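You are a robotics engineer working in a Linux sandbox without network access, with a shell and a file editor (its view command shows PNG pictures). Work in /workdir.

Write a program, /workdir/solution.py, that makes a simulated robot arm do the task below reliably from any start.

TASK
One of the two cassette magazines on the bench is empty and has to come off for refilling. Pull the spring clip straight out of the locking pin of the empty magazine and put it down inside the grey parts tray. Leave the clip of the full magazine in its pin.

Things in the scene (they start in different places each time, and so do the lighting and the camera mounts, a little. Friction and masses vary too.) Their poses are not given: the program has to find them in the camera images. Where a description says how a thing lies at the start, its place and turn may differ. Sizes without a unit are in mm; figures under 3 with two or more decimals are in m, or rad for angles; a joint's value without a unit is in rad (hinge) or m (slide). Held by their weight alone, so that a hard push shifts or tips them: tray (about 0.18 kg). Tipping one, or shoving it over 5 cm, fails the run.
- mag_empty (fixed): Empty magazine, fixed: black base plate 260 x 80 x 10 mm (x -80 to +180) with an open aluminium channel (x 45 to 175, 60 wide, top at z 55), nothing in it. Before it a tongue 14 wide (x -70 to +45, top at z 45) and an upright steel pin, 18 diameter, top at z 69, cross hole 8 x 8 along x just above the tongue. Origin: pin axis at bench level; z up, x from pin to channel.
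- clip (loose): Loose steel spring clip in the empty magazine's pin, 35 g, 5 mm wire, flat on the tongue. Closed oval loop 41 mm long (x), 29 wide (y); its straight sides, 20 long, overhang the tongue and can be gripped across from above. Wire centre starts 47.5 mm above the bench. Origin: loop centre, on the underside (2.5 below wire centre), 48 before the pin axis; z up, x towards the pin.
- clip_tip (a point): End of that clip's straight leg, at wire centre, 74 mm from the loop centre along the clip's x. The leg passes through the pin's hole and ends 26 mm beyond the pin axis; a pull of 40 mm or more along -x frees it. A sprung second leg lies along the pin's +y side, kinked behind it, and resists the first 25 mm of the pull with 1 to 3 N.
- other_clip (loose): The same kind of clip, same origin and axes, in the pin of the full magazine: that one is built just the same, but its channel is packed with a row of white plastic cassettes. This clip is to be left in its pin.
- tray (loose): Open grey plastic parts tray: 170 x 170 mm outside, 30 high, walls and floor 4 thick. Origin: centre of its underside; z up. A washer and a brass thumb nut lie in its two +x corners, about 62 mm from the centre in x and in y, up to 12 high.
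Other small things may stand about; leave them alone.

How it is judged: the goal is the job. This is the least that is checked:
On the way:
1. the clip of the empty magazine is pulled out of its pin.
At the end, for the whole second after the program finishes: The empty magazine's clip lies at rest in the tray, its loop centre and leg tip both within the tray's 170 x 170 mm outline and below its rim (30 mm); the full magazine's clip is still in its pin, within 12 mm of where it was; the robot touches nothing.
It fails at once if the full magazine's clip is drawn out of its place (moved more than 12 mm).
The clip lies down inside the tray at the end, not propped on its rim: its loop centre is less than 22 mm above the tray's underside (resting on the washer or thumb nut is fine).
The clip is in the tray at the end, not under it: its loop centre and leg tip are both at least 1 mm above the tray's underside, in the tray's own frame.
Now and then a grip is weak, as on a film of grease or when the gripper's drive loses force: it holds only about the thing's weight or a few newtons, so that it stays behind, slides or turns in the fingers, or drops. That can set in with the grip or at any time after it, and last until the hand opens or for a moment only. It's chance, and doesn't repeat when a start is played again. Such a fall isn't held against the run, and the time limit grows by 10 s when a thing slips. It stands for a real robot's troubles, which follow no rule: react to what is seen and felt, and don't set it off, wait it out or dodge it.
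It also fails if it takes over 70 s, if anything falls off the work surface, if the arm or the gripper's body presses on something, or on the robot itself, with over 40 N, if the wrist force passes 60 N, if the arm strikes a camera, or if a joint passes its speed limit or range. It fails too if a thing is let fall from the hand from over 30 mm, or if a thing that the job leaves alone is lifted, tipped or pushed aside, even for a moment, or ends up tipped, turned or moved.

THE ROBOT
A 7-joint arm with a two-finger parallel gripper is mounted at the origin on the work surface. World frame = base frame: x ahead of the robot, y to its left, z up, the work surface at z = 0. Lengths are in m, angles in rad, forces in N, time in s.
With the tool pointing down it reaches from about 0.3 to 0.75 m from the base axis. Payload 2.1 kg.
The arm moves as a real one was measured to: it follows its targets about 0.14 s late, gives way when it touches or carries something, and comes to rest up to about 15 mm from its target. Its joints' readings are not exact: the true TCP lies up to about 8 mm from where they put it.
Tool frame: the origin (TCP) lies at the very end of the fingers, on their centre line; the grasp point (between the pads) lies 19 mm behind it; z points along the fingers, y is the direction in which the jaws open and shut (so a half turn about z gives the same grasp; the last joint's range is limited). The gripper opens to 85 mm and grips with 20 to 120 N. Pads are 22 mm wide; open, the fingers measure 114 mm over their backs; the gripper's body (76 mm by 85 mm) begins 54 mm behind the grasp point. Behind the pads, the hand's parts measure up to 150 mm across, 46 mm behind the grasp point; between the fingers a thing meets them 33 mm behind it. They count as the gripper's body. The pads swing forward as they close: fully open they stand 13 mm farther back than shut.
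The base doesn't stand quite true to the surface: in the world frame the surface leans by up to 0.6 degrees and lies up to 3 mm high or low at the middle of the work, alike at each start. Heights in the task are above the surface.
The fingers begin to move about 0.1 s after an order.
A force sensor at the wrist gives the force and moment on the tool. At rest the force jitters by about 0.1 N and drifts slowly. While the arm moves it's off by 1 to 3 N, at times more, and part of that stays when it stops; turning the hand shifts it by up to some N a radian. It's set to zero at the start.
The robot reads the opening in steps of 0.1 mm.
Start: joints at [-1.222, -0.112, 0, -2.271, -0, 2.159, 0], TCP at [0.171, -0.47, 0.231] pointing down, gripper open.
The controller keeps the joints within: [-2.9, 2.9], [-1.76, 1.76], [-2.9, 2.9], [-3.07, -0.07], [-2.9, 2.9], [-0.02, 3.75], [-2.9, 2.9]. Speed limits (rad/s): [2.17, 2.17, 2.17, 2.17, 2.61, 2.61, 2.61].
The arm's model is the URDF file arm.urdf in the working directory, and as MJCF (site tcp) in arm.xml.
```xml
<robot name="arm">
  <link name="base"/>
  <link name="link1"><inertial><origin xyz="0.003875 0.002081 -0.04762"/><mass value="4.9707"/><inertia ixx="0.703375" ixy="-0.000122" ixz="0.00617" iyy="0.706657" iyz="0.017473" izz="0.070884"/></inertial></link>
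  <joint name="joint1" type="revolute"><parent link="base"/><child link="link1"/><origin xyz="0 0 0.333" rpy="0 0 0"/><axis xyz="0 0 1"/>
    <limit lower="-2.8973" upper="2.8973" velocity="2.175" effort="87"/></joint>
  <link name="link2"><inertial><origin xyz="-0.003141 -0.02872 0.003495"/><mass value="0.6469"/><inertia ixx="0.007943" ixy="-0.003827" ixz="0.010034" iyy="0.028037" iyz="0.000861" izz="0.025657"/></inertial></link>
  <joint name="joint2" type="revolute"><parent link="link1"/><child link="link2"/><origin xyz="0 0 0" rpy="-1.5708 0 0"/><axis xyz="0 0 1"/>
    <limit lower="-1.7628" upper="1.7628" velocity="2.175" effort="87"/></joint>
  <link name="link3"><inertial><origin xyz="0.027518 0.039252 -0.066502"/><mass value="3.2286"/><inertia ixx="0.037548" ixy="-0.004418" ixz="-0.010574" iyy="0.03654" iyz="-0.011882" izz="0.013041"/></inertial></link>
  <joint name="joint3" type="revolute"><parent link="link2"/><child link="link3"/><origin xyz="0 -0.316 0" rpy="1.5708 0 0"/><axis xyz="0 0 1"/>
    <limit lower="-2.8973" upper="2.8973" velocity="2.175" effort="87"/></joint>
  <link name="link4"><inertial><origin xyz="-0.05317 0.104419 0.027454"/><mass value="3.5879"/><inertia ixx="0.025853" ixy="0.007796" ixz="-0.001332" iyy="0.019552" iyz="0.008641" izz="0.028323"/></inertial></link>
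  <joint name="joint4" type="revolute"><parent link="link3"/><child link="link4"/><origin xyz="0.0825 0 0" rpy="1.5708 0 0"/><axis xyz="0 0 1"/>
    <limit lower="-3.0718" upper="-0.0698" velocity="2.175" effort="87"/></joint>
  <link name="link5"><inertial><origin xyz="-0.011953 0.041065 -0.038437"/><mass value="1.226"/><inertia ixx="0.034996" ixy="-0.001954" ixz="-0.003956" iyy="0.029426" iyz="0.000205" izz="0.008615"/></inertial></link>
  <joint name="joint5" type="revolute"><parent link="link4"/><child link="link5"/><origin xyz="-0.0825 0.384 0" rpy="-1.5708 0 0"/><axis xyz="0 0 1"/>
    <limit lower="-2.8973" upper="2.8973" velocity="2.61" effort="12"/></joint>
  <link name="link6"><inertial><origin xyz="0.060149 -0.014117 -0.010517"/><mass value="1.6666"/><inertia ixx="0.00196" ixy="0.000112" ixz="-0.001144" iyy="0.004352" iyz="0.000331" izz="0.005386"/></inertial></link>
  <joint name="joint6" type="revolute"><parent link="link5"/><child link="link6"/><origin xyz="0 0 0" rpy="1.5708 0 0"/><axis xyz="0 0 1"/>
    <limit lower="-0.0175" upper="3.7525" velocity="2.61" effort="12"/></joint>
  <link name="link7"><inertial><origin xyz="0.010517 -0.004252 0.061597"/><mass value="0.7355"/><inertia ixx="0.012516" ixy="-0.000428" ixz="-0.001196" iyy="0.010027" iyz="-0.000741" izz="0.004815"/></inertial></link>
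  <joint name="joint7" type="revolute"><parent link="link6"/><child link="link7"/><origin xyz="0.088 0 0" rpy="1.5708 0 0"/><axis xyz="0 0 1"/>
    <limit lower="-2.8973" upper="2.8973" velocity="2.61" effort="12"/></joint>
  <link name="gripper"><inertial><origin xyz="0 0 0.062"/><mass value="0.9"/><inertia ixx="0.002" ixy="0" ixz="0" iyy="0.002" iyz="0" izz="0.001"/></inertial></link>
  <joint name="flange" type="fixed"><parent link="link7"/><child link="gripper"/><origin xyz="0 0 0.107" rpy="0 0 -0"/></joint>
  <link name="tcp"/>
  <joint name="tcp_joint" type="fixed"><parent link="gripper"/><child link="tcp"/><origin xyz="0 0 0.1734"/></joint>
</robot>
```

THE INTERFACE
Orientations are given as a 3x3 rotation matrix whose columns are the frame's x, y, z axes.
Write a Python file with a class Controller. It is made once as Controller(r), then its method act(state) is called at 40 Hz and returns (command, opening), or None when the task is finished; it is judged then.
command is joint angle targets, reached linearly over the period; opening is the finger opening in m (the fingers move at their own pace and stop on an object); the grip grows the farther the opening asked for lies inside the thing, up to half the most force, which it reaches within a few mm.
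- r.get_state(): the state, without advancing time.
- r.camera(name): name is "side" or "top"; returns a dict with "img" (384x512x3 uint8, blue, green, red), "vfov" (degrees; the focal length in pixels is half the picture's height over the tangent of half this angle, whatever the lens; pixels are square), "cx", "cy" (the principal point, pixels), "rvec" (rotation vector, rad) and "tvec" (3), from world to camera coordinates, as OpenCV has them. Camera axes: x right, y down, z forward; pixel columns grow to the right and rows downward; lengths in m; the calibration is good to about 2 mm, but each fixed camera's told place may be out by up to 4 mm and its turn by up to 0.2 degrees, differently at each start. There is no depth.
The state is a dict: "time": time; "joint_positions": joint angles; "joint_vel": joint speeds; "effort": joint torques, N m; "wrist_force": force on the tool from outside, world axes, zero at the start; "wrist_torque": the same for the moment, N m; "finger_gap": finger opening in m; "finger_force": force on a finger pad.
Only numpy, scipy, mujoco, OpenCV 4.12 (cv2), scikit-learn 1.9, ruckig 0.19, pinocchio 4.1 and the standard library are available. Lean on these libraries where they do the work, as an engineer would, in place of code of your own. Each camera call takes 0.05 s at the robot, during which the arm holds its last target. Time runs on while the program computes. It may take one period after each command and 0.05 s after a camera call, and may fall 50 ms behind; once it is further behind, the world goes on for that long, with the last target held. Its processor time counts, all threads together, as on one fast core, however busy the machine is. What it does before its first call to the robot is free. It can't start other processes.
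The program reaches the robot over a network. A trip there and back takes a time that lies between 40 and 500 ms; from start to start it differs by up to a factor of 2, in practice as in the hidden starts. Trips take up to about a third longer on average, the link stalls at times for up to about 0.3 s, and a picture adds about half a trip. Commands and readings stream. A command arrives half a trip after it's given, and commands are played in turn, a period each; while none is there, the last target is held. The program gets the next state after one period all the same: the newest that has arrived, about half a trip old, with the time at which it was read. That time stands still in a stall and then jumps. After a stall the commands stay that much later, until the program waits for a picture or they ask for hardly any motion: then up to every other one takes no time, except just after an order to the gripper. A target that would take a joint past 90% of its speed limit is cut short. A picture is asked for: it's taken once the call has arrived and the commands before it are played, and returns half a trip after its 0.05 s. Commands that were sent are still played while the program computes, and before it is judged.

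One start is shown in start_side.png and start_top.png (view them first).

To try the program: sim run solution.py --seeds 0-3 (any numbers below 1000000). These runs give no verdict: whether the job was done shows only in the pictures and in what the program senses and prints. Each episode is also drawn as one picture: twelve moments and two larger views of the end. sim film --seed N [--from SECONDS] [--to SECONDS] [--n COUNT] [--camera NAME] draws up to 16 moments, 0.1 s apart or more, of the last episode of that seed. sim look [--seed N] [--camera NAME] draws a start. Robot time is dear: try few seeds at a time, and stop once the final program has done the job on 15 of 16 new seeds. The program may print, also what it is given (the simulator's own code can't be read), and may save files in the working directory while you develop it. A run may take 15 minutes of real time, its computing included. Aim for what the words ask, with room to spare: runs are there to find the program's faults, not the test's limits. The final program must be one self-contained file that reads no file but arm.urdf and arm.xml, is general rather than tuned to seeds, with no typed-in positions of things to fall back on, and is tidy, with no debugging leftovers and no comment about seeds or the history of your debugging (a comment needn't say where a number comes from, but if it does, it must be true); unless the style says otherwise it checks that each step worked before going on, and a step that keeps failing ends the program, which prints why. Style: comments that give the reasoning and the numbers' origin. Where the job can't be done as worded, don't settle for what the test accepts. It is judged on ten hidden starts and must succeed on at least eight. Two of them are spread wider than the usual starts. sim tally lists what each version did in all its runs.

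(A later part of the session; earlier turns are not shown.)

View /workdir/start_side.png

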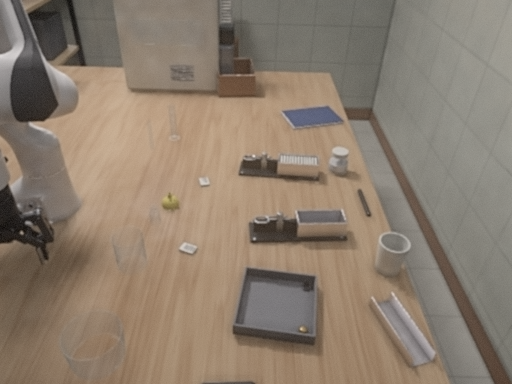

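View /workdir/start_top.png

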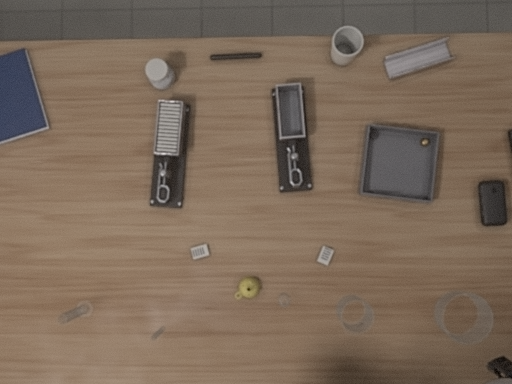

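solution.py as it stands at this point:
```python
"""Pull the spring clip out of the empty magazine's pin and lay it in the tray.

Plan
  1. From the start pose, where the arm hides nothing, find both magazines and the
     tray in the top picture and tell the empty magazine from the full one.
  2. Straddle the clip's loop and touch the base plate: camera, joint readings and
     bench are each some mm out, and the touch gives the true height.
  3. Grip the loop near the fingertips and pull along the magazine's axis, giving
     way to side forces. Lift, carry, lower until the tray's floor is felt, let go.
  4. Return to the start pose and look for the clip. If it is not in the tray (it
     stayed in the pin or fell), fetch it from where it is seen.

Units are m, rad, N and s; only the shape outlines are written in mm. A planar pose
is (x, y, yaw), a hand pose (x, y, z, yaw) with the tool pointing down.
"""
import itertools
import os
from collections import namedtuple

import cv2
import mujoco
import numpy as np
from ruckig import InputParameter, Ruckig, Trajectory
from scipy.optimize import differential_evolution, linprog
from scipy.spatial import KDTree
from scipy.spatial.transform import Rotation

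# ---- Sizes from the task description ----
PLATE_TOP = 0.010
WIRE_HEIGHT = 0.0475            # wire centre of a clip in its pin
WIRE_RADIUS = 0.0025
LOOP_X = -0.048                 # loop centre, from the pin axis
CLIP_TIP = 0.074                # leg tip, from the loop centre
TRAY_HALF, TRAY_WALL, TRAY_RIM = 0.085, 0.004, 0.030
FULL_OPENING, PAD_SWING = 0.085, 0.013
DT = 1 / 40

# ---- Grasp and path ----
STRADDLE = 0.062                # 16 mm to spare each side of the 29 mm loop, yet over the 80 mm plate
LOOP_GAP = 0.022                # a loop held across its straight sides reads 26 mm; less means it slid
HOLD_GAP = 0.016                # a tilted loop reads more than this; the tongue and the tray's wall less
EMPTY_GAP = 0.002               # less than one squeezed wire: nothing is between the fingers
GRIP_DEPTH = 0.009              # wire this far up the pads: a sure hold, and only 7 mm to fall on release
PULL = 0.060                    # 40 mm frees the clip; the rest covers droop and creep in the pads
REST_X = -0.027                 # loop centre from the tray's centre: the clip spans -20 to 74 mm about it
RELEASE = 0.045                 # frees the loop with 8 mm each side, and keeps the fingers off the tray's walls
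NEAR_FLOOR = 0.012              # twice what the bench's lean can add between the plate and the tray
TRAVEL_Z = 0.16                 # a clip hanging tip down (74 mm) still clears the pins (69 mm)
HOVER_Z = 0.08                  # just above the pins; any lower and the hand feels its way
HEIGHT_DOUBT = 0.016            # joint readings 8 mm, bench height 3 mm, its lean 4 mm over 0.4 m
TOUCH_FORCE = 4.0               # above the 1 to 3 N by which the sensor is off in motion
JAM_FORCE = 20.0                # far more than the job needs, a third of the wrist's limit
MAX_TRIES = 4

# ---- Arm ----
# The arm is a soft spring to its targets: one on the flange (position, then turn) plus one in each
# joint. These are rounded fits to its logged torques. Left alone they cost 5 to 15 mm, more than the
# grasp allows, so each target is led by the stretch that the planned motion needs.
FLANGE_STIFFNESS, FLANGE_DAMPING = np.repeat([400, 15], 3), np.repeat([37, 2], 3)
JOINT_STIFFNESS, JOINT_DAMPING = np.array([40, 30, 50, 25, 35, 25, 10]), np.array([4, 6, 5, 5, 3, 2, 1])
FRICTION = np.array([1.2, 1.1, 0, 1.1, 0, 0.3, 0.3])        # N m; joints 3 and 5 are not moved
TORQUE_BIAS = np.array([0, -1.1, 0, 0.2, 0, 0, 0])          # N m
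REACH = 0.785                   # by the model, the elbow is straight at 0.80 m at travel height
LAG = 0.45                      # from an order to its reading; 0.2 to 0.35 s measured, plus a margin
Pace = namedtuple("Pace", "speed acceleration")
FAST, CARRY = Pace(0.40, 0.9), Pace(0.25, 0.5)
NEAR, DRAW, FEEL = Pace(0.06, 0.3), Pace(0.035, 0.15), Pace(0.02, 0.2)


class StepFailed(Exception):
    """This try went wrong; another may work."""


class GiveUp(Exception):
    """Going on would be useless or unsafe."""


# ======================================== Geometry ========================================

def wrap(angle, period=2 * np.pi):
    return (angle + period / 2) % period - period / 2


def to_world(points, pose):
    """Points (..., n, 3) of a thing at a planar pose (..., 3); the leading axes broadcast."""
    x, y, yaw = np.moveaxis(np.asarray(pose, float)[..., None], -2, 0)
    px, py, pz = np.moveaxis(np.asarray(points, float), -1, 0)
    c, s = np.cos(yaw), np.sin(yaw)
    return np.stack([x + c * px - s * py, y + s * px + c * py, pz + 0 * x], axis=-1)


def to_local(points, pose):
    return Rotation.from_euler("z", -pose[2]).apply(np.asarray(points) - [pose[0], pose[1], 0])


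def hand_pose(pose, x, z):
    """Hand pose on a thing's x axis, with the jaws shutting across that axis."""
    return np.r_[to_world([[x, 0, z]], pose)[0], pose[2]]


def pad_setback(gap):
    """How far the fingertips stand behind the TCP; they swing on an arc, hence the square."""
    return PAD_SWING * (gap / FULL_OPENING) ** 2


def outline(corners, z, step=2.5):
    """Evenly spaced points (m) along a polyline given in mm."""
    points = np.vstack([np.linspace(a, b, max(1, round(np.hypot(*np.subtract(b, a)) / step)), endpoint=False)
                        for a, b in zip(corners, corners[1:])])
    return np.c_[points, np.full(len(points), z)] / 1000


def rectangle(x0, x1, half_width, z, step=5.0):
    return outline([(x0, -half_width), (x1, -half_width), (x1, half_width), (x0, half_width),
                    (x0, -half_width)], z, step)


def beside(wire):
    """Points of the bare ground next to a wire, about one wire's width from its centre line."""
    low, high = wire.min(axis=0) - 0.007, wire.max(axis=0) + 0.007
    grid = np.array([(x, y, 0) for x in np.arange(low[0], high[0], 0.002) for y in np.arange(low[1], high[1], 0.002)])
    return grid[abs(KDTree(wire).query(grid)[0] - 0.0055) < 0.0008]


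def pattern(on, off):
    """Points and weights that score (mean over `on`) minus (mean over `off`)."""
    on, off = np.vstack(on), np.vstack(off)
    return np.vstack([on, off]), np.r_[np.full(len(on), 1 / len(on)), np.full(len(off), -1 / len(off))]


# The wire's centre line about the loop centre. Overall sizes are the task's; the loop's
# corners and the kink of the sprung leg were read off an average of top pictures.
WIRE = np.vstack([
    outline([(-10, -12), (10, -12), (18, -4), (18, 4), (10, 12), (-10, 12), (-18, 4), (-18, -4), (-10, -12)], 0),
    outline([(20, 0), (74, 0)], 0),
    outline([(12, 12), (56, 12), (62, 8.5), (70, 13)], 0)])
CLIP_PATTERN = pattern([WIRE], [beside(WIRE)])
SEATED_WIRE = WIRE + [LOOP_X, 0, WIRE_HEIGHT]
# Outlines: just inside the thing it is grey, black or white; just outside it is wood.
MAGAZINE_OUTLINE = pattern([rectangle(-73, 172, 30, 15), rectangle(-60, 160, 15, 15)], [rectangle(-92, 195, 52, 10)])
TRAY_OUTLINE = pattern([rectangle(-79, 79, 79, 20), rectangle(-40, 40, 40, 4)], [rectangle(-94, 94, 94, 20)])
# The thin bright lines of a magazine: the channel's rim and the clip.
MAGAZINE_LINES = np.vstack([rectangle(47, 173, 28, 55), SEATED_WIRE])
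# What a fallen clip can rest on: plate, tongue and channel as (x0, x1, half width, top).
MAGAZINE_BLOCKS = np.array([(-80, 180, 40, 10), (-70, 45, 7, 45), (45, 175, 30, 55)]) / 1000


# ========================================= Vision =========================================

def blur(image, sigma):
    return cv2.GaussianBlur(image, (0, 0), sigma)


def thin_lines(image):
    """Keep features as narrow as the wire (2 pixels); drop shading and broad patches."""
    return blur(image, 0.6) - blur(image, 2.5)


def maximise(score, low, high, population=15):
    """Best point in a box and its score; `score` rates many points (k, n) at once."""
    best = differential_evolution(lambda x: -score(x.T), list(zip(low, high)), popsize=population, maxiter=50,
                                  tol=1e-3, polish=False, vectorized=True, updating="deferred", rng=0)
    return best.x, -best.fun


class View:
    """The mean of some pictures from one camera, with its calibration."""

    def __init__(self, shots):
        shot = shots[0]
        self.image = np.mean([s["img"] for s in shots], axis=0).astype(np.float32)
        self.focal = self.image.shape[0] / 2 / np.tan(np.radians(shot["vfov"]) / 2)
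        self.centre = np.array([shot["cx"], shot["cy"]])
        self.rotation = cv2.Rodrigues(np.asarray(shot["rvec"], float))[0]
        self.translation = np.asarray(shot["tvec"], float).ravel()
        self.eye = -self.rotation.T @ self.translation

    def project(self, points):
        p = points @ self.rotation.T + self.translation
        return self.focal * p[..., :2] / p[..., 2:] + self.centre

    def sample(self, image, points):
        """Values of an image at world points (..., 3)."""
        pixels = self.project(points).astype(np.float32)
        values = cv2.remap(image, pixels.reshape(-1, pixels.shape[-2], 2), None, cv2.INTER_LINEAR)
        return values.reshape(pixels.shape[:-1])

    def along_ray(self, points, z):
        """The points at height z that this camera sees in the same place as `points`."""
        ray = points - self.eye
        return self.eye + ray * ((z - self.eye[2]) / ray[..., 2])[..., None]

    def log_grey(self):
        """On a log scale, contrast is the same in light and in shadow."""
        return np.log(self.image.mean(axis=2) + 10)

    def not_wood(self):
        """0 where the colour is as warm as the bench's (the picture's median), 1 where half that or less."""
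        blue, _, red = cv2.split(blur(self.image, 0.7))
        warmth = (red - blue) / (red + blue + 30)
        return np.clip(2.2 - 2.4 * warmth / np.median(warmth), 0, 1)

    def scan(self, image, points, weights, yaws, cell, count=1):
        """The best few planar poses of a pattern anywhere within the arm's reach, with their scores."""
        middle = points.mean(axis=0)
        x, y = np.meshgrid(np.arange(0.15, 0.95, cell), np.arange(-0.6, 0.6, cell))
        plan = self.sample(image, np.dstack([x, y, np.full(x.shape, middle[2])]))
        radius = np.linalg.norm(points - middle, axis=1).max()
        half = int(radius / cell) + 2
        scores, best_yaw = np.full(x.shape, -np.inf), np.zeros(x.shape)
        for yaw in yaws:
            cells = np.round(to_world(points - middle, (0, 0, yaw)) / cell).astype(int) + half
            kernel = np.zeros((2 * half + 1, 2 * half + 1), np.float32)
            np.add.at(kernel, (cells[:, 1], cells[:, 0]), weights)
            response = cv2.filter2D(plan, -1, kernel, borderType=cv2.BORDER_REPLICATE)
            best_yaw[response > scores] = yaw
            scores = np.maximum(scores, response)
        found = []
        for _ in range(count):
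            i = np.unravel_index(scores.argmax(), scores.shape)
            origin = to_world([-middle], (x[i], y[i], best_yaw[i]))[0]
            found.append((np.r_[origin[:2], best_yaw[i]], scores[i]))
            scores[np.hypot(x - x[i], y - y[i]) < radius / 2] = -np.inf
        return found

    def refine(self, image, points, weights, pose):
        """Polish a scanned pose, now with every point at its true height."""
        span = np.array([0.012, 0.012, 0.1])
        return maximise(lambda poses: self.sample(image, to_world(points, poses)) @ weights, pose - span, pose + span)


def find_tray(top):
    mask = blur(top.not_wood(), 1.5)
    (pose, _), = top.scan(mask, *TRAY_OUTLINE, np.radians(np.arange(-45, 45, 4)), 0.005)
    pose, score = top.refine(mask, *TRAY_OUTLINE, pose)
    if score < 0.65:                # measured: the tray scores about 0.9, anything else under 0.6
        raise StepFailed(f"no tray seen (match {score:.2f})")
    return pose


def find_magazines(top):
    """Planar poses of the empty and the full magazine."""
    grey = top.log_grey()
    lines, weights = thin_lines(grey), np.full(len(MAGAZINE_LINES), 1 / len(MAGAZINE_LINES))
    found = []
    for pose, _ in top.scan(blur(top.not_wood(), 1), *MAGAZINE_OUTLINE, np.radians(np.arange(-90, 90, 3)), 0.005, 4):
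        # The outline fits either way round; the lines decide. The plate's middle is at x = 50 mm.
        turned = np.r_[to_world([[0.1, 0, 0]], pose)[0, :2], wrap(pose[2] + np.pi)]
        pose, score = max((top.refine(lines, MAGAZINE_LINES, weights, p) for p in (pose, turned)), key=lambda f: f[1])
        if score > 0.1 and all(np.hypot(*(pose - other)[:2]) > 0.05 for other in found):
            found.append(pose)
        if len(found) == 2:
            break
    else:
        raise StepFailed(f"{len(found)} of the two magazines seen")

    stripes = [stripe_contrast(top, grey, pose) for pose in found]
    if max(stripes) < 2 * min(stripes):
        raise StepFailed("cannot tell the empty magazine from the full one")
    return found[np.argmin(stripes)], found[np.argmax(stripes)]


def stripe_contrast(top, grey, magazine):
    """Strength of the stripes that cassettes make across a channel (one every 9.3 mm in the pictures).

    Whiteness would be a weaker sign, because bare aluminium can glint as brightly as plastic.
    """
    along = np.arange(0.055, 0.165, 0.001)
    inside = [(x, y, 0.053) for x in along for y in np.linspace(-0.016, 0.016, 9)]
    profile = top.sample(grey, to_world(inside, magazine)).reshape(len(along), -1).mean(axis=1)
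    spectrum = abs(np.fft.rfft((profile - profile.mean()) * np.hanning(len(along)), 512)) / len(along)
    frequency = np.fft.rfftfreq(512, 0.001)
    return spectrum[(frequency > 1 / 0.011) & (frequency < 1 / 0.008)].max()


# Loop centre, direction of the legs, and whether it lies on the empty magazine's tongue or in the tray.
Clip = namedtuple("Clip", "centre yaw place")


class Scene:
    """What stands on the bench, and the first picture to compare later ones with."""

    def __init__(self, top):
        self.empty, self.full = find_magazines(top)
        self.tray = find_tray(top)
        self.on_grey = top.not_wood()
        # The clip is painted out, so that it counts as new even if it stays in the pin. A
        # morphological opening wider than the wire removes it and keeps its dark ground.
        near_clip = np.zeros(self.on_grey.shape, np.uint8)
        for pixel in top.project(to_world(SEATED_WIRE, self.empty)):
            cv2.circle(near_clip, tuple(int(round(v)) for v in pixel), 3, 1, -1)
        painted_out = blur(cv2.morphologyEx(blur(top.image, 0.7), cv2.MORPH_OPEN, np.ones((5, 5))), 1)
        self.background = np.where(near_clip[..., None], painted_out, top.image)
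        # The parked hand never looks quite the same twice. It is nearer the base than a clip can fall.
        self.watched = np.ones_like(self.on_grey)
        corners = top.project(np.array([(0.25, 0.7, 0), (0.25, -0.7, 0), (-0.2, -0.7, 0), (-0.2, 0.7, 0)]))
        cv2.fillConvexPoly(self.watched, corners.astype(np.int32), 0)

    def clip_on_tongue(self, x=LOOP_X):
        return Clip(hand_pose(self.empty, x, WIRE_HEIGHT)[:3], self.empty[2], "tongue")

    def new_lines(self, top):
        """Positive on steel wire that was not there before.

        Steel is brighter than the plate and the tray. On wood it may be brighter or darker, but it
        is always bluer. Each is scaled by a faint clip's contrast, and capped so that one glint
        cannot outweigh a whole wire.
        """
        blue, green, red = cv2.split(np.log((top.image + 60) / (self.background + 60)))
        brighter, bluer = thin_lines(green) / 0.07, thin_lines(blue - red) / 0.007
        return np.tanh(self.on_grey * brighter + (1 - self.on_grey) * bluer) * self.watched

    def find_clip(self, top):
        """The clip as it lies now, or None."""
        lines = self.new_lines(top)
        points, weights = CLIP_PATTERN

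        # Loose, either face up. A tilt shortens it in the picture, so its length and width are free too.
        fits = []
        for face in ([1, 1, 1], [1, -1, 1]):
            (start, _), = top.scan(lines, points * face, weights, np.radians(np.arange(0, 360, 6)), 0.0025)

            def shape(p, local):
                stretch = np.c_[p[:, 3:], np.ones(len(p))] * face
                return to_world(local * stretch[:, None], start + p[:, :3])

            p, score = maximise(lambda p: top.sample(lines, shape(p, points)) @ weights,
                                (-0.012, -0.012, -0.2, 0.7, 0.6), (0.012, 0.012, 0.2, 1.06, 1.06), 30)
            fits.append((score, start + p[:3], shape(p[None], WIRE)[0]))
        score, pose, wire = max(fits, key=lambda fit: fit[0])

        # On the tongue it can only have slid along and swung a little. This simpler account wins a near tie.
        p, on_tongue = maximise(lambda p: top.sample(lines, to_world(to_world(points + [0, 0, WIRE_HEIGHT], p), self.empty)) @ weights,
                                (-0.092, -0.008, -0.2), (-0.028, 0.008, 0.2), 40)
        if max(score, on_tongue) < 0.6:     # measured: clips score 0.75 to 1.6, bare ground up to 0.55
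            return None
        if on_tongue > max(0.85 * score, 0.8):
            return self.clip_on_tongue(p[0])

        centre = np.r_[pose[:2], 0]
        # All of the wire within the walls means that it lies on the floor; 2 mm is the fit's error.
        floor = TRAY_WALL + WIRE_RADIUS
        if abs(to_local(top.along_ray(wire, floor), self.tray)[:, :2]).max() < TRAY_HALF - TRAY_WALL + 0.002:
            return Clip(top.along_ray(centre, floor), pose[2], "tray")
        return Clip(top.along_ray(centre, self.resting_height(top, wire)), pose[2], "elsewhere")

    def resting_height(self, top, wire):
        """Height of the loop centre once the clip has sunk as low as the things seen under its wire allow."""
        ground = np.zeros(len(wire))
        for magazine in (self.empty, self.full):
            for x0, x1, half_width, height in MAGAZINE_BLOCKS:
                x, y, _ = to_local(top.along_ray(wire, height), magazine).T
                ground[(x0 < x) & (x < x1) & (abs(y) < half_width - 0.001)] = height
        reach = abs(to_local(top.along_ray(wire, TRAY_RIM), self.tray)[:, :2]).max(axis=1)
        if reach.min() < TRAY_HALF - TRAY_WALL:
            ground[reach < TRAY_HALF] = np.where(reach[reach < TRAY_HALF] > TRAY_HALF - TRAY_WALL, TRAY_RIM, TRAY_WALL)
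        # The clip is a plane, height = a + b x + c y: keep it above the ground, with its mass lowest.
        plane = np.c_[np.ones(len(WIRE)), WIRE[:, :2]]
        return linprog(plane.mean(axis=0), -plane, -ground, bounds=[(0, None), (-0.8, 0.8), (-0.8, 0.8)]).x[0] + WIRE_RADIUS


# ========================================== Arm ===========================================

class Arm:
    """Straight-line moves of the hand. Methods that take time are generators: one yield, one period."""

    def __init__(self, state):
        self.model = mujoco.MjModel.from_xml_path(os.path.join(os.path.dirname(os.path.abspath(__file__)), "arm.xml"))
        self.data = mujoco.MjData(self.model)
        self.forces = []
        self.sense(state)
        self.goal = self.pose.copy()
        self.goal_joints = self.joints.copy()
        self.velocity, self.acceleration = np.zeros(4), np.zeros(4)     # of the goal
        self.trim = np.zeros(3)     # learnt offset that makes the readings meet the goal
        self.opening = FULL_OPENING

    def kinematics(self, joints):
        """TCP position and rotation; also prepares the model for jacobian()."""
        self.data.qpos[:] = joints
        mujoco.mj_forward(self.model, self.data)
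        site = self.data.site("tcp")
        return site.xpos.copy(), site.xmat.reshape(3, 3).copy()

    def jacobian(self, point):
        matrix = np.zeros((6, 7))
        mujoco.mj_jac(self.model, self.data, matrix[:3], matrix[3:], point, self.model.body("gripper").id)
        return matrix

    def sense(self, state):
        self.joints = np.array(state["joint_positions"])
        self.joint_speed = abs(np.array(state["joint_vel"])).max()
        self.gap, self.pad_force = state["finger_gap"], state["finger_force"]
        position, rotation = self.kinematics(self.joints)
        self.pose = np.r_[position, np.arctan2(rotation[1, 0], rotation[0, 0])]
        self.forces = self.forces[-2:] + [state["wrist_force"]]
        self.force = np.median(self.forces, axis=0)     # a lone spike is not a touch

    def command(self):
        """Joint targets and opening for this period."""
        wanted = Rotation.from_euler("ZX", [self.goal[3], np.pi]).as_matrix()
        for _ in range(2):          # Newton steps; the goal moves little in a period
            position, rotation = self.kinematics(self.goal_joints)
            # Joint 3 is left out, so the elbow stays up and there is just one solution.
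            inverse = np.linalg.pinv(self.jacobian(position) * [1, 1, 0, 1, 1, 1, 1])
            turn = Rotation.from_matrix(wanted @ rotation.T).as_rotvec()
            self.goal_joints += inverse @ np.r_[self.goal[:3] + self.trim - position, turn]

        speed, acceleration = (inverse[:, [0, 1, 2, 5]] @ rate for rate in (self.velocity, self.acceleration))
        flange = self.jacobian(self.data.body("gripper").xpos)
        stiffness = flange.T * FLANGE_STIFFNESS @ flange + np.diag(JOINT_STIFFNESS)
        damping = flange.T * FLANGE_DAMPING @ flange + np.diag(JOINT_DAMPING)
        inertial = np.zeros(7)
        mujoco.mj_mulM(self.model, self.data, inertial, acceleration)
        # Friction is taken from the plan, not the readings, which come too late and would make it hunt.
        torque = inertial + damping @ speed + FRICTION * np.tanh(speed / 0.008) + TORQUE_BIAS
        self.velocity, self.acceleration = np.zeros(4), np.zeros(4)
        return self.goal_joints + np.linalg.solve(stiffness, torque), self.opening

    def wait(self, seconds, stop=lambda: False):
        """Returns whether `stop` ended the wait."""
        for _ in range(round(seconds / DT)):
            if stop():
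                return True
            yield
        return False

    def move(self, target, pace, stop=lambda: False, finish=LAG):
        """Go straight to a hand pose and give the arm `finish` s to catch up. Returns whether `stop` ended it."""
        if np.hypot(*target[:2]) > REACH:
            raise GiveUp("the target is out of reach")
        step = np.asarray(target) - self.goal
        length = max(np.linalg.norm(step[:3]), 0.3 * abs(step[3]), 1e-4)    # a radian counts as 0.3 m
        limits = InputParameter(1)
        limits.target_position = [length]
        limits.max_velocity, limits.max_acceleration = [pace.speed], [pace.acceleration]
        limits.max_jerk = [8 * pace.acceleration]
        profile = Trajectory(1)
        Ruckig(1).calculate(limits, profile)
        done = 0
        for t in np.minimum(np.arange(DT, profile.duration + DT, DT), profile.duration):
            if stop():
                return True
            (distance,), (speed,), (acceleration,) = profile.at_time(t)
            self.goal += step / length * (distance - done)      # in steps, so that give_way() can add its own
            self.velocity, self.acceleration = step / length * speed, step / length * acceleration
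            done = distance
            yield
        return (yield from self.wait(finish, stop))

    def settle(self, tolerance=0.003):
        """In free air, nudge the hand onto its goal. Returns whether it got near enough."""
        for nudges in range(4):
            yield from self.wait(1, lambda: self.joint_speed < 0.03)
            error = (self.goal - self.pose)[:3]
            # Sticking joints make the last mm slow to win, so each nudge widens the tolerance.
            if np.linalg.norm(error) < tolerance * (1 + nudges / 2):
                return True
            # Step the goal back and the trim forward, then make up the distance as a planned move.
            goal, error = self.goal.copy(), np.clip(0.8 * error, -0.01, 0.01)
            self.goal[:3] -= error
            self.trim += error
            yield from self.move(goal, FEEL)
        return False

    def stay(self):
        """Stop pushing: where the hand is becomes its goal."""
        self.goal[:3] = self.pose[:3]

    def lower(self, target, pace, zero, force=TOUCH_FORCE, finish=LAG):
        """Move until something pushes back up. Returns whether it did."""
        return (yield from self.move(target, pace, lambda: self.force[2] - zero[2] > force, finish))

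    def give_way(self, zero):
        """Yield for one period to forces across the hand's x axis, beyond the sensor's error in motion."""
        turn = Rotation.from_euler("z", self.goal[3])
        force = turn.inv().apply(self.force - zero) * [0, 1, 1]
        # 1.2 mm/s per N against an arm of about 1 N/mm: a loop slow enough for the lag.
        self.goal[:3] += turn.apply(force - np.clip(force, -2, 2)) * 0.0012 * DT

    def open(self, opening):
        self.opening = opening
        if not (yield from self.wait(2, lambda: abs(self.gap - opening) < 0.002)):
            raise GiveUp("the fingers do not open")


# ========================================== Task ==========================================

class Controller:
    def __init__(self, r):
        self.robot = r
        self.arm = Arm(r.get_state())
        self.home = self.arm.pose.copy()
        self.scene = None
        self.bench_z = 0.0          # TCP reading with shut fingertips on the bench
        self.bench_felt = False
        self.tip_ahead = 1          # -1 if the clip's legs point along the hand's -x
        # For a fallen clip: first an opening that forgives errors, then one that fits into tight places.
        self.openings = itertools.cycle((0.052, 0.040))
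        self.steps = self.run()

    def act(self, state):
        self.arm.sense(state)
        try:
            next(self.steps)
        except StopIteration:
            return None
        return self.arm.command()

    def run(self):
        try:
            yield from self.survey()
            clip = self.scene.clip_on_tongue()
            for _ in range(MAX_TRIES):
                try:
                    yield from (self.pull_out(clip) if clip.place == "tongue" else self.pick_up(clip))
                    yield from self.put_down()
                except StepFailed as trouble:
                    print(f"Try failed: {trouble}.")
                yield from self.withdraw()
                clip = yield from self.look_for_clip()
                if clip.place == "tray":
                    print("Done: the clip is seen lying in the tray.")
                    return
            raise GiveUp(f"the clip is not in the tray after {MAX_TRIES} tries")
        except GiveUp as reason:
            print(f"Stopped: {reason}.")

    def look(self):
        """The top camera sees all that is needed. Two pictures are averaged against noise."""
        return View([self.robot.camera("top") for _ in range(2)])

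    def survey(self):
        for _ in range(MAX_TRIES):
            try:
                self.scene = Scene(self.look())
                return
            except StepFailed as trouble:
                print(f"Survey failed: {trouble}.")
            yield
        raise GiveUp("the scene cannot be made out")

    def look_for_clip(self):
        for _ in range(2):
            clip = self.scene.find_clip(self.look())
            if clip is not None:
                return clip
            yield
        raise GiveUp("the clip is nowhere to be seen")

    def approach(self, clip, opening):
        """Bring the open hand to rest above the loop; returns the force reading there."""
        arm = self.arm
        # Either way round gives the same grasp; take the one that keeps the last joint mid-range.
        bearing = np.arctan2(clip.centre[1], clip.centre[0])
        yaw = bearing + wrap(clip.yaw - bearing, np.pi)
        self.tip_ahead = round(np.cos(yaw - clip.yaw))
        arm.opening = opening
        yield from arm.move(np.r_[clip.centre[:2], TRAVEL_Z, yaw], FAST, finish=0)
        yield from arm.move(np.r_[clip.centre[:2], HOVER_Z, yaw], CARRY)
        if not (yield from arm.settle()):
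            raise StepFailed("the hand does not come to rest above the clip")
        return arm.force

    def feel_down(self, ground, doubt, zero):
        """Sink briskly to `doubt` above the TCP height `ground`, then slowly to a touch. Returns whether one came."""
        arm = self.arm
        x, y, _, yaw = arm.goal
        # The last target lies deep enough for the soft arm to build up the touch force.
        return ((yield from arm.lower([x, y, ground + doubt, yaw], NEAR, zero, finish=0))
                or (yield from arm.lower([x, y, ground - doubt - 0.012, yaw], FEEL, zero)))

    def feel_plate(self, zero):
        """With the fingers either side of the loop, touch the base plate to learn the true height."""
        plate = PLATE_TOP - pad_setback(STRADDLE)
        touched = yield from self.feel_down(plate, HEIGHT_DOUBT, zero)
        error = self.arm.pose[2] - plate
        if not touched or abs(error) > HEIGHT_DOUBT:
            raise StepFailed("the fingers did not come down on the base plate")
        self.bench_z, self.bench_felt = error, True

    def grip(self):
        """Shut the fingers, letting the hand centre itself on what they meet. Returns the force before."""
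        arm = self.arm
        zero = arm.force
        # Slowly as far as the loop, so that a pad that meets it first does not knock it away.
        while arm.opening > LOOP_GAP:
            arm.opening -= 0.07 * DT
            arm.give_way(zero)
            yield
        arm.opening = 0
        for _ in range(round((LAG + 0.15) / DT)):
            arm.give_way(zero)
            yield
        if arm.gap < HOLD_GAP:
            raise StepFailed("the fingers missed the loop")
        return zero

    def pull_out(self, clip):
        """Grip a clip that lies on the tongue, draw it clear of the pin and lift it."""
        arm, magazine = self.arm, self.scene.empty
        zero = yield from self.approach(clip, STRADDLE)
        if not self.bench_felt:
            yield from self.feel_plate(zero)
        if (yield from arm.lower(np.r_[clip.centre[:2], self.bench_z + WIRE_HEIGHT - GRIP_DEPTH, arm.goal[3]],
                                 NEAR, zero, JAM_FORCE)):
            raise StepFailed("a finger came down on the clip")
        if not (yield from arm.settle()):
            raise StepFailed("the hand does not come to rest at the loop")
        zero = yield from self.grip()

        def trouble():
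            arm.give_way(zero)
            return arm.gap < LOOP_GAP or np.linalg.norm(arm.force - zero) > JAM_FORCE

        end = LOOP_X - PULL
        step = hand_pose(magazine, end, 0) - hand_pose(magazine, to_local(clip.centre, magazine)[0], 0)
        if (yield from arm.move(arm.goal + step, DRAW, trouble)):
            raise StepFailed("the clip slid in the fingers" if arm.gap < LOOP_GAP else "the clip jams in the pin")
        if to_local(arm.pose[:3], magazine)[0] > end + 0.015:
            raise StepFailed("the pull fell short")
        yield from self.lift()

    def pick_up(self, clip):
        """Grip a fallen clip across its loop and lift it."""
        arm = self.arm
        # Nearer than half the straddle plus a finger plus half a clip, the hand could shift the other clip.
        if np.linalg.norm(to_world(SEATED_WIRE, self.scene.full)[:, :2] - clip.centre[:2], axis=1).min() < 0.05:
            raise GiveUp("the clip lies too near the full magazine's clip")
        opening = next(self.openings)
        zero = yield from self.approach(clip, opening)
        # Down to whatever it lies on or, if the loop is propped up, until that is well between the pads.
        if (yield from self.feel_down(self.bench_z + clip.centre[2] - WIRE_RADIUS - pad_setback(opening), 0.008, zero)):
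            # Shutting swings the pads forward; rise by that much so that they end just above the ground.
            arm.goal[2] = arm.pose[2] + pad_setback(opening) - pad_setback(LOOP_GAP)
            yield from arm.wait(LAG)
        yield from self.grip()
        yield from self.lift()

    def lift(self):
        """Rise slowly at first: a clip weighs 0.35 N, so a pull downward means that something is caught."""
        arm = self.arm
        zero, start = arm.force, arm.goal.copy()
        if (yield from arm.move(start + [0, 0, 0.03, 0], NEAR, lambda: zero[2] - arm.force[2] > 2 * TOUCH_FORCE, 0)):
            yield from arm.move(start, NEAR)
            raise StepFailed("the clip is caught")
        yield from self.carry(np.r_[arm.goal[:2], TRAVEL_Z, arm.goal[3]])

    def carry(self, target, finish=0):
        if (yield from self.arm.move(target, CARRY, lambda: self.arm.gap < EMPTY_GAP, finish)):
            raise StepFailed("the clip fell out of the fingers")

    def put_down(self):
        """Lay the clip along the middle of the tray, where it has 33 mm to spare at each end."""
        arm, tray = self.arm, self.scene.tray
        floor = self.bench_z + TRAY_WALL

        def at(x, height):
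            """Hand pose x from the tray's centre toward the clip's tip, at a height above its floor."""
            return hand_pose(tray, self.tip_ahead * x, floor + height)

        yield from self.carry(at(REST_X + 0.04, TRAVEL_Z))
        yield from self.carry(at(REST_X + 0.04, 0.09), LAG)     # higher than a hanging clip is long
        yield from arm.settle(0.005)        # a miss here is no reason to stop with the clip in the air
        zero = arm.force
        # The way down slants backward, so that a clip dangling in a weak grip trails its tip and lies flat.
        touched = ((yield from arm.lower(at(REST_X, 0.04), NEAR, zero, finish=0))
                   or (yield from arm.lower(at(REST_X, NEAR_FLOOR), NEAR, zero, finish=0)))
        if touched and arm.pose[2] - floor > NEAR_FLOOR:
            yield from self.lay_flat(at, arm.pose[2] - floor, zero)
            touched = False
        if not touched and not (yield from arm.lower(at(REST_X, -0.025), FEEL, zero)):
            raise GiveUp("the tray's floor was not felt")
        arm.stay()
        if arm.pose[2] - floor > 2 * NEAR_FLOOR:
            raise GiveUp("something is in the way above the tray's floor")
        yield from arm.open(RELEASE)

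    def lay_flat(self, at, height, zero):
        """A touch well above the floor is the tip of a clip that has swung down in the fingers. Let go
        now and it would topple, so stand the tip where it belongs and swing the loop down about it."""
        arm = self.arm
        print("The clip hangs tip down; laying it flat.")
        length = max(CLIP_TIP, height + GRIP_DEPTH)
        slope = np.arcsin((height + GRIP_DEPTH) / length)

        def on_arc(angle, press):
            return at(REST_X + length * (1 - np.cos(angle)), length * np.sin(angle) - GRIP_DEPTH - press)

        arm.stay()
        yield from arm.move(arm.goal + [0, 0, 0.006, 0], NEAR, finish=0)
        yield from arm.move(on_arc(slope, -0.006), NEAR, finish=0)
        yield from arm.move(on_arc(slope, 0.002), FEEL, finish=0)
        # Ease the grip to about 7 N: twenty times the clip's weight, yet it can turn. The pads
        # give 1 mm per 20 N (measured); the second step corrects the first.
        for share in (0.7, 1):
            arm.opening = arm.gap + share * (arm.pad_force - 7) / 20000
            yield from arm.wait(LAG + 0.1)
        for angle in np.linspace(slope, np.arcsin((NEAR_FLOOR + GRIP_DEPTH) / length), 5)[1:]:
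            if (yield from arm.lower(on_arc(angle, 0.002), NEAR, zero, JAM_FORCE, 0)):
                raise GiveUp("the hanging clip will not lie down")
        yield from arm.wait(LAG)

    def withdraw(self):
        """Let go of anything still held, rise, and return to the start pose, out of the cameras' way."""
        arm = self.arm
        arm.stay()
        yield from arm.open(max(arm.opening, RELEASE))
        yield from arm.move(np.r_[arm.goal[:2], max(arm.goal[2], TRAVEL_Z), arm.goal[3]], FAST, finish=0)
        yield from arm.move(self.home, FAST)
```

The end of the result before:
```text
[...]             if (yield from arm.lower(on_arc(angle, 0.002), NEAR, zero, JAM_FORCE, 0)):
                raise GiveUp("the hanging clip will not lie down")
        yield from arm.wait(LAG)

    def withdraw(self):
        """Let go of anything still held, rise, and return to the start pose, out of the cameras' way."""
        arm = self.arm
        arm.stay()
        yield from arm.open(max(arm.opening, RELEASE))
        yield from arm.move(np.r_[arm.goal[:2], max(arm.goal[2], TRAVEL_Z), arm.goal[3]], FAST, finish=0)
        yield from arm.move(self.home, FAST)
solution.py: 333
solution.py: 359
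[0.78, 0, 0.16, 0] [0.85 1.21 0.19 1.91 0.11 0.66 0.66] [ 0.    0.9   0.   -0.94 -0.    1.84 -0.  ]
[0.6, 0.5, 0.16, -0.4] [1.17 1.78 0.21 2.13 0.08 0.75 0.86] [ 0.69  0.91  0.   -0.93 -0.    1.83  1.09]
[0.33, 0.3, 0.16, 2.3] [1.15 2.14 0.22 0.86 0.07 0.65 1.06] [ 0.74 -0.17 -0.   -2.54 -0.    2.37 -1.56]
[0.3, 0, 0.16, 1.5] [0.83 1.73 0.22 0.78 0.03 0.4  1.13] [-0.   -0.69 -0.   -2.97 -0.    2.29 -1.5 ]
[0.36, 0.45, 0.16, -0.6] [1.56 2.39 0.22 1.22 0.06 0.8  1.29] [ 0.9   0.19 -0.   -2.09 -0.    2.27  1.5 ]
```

```bash
cd /workdir; python - <<'E'
s=open('solution.py').read()
def rep(a,b):
    global s
    assert s.count(a)==1,a
    s=s.replace(a,b)
rep("Pace(0.40, 0.9)","Pace(0.35, 0.7)")
rep("REACH = 0.785                   # by the model, the elbow is straight at 0.80 m at travel height","MIN_REACH, MAX_REACH = 0.28, 0.785      # by the model, just short of the elbow folded shut and straight")
rep("if np.hypot(*target[:2]) > REACH:","if not MIN_REACH < np.hypot(*target[:2]) < MAX_REACH:")
rep("    def settle(",'''    def travel(self, target, finish):
        """A long move with an empty hand, bent outward if a straight line would fold the elbow to its limit."""
        line = np.linspace(self.goal, target, 20)
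        radius = np.hypot(line[:, 0], line[:, 1])
        if radius.min() < min(0.32, radius[0], radius[-1]):
            via = line[radius.argmin()]
            via[:2] *= 0.40 / radius.min()
            yield from self.move(via, FAST, finish=0)
        yield from self.move(target, FAST, finish=finish)

    def settle(''')
rep("arm.move(np.r_[clip.centre[:2], TRAVEL_Z, yaw], FAST, finish=0)","arm.travel(np.r_[clip.centre[:2], TRAVEL_Z, yaw], 0)")
rep("arm.move(self.home, FAST)","arm.travel(self.home, LAG)")
rep("HEIGHT_DOUBT = 0.016","HEIGHT_DOUBT = 0.015")
rep("EMPTY_GAP = 0.002 ","EMPTY_GAP = 0.001 ")
rep("about 1 N/mm","about 0.6 N/mm")
rep('''# joint. These are rounded fits to its logged torques. Left alone they cost 5 to 15 mm, more than the
# grasp allows, so each target is led by the stretch that the planned motion needs.''','''# joint. These round figures match its logged torques (joint 5 hardly moves; its figures are a guess).
# Uncorrected, the hand ends 5 to 15 mm off, so each target leads by the stretch that the motion needs.''')
rep("# Nearer than half the straddle plus a finger plus half a clip, the hand could shift the other clip.","# The fingers' backs reach 40 mm from the TCP; with 10 mm to spare they cannot shift the other clip.")
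rep("# The parked hand never looks quite the same twice. It is nearer the base than a clip can fall.","# The parked hand never looks quite the same twice, so the strip beside the base is not watched.")
rep('''        p, on_tongue = maximise(lambda p: top.sample(lines, to_world(to_world(points + [0, 0, WIRE_HEIGHT], p), self.empty)) @ weights,
''','''        raised = points + [0, 0, WIRE_HEIGHT]
        p, on_tongue = maximise(lambda p: top.sample(lines, to_world(to_world(raised, p), self.empty)) @ weights,
''')
rep('''        return linprog(plane.mean(axis=0), -plane, -ground, bounds=[(0, None), (-0.8, 0.8), (-0.8, 0.8)]).x[0] + WIRE_RADIUS''','''        rest = linprog(plane.mean(axis=0), -plane, -ground, bounds=[(0, None), (-0.8, 0.8), (-0.8, 0.8)])
        return rest.x[0] + WIRE_RADIUS''')
rep("        if score > 0.1 and all(","        # Measured: magazines score 0.2 to 0.5. Two outlines may also have led to the same one.\n        if score > 0.1 and all(")
rep("    if max(stripes) < 2 * min(stripes):","    if max(stripes) < 3 * min(stripes):     # measured: the full one's are over ten times as strong")
rep('''# Loop centre, direction of the legs, and whether it lies on the empty magazine's tongue or in the tray.''','''# Loop centre, direction of the legs, and where it lies: "tongue" (the empty magazine's), "tray" or "elsewhere".''')
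open('solution.py','w').write(s)
E
python - <<'E'
import sys;sys.path.insert(0,'/workdir')
import solution as S,numpy as np,pickle,glob
print(sorted({round(l['finger_gap'],4) for f in glob.glob('old/r_1*') for l in pickle.load(open(f,'rb'))[0]})[:6])
q=np.array([-1.222,-0.112,0,-2.271,0,2.159,0])
for tgt in ([.78,0,.16,0],[.6,.5,.16,-.4],[.33,.3,.16,2.3],[.285,0,.16,1.5],[.36,.45,.16,-.6],[.45,.35,.16,0]):
    a=S.Arm(dict(joint_positions=q,joint_vel=q*0,finger_gap=.085,finger_force=0,wrist_force=np.zeros(3)));C=[];G=[]
    for _ in a.travel(np.array(tgt),0): C.append(a.command()[0]);G.append(a.goal_joints.copy())
    C=np.array(C);G=np.array(G);print(tgt,len(C)/40,(abs(np.diff(C,axis=0)).max(0)*40).round(2),(abs(np.diff(G,axis=0)).max(0)*40).round(2),G[:,3].min().round(2))
E
mkdir -p looks; for s in $(seq 100 159); do f=$(sim look --seed $s --camera top | awk '{print $2}'); mv $f looks/$s.png; done; python -c "
import cv2;print(cv2.imread('looks/100.png').shape)"
```

```text
[0.0, 0.0001, 0.0003, 0.0004, 0.0007, 0.0011]
[0.78, 0, 0.16, 0] 2.85 [0.76 1.06 0.22 1.67 0.08 0.58 0.5 ] [0.73 0.93 0.   1.46 0.   0.54 0.22] -2.37
[0.6, 0.5, 0.16, -0.4] 3.675 [1.02 1.64 0.22 1.85 0.06 0.66 0.75] [1.01 1.03 0.   1.64 0.   0.61 0.74] -2.76
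[0.33, 0.3, 0.16, 2.3] 4.3 [0.77 1.15 0.27 0.83 0.05 0.31 0.78] [0.76 0.42 0.   0.48 0.   0.11 0.66] -2.74
[0.285, 0, 0.16, 1.5] 3.675 [0.56 0.99 0.25 0.8  0.05 0.27 0.89] [0.56 0.79 0.   0.66 0.   0.18 0.78] -3.0
[0.36, 0.45, 0.16, -0.6] 4.075 [0.94 1.28 0.27 1.04 0.08 0.41 0.73] [0.93 0.65 0.   0.73 0.   0.11 0.72] -2.69
[0.45, 0.35, 0.16, 0] 3.8 [0.91 1.41 0.26 1.   0.08 0.41 0.49] [0.9  0.63 0.   0.7  0.   0.1  0.43] -2.66
(384, 512, 3)
```

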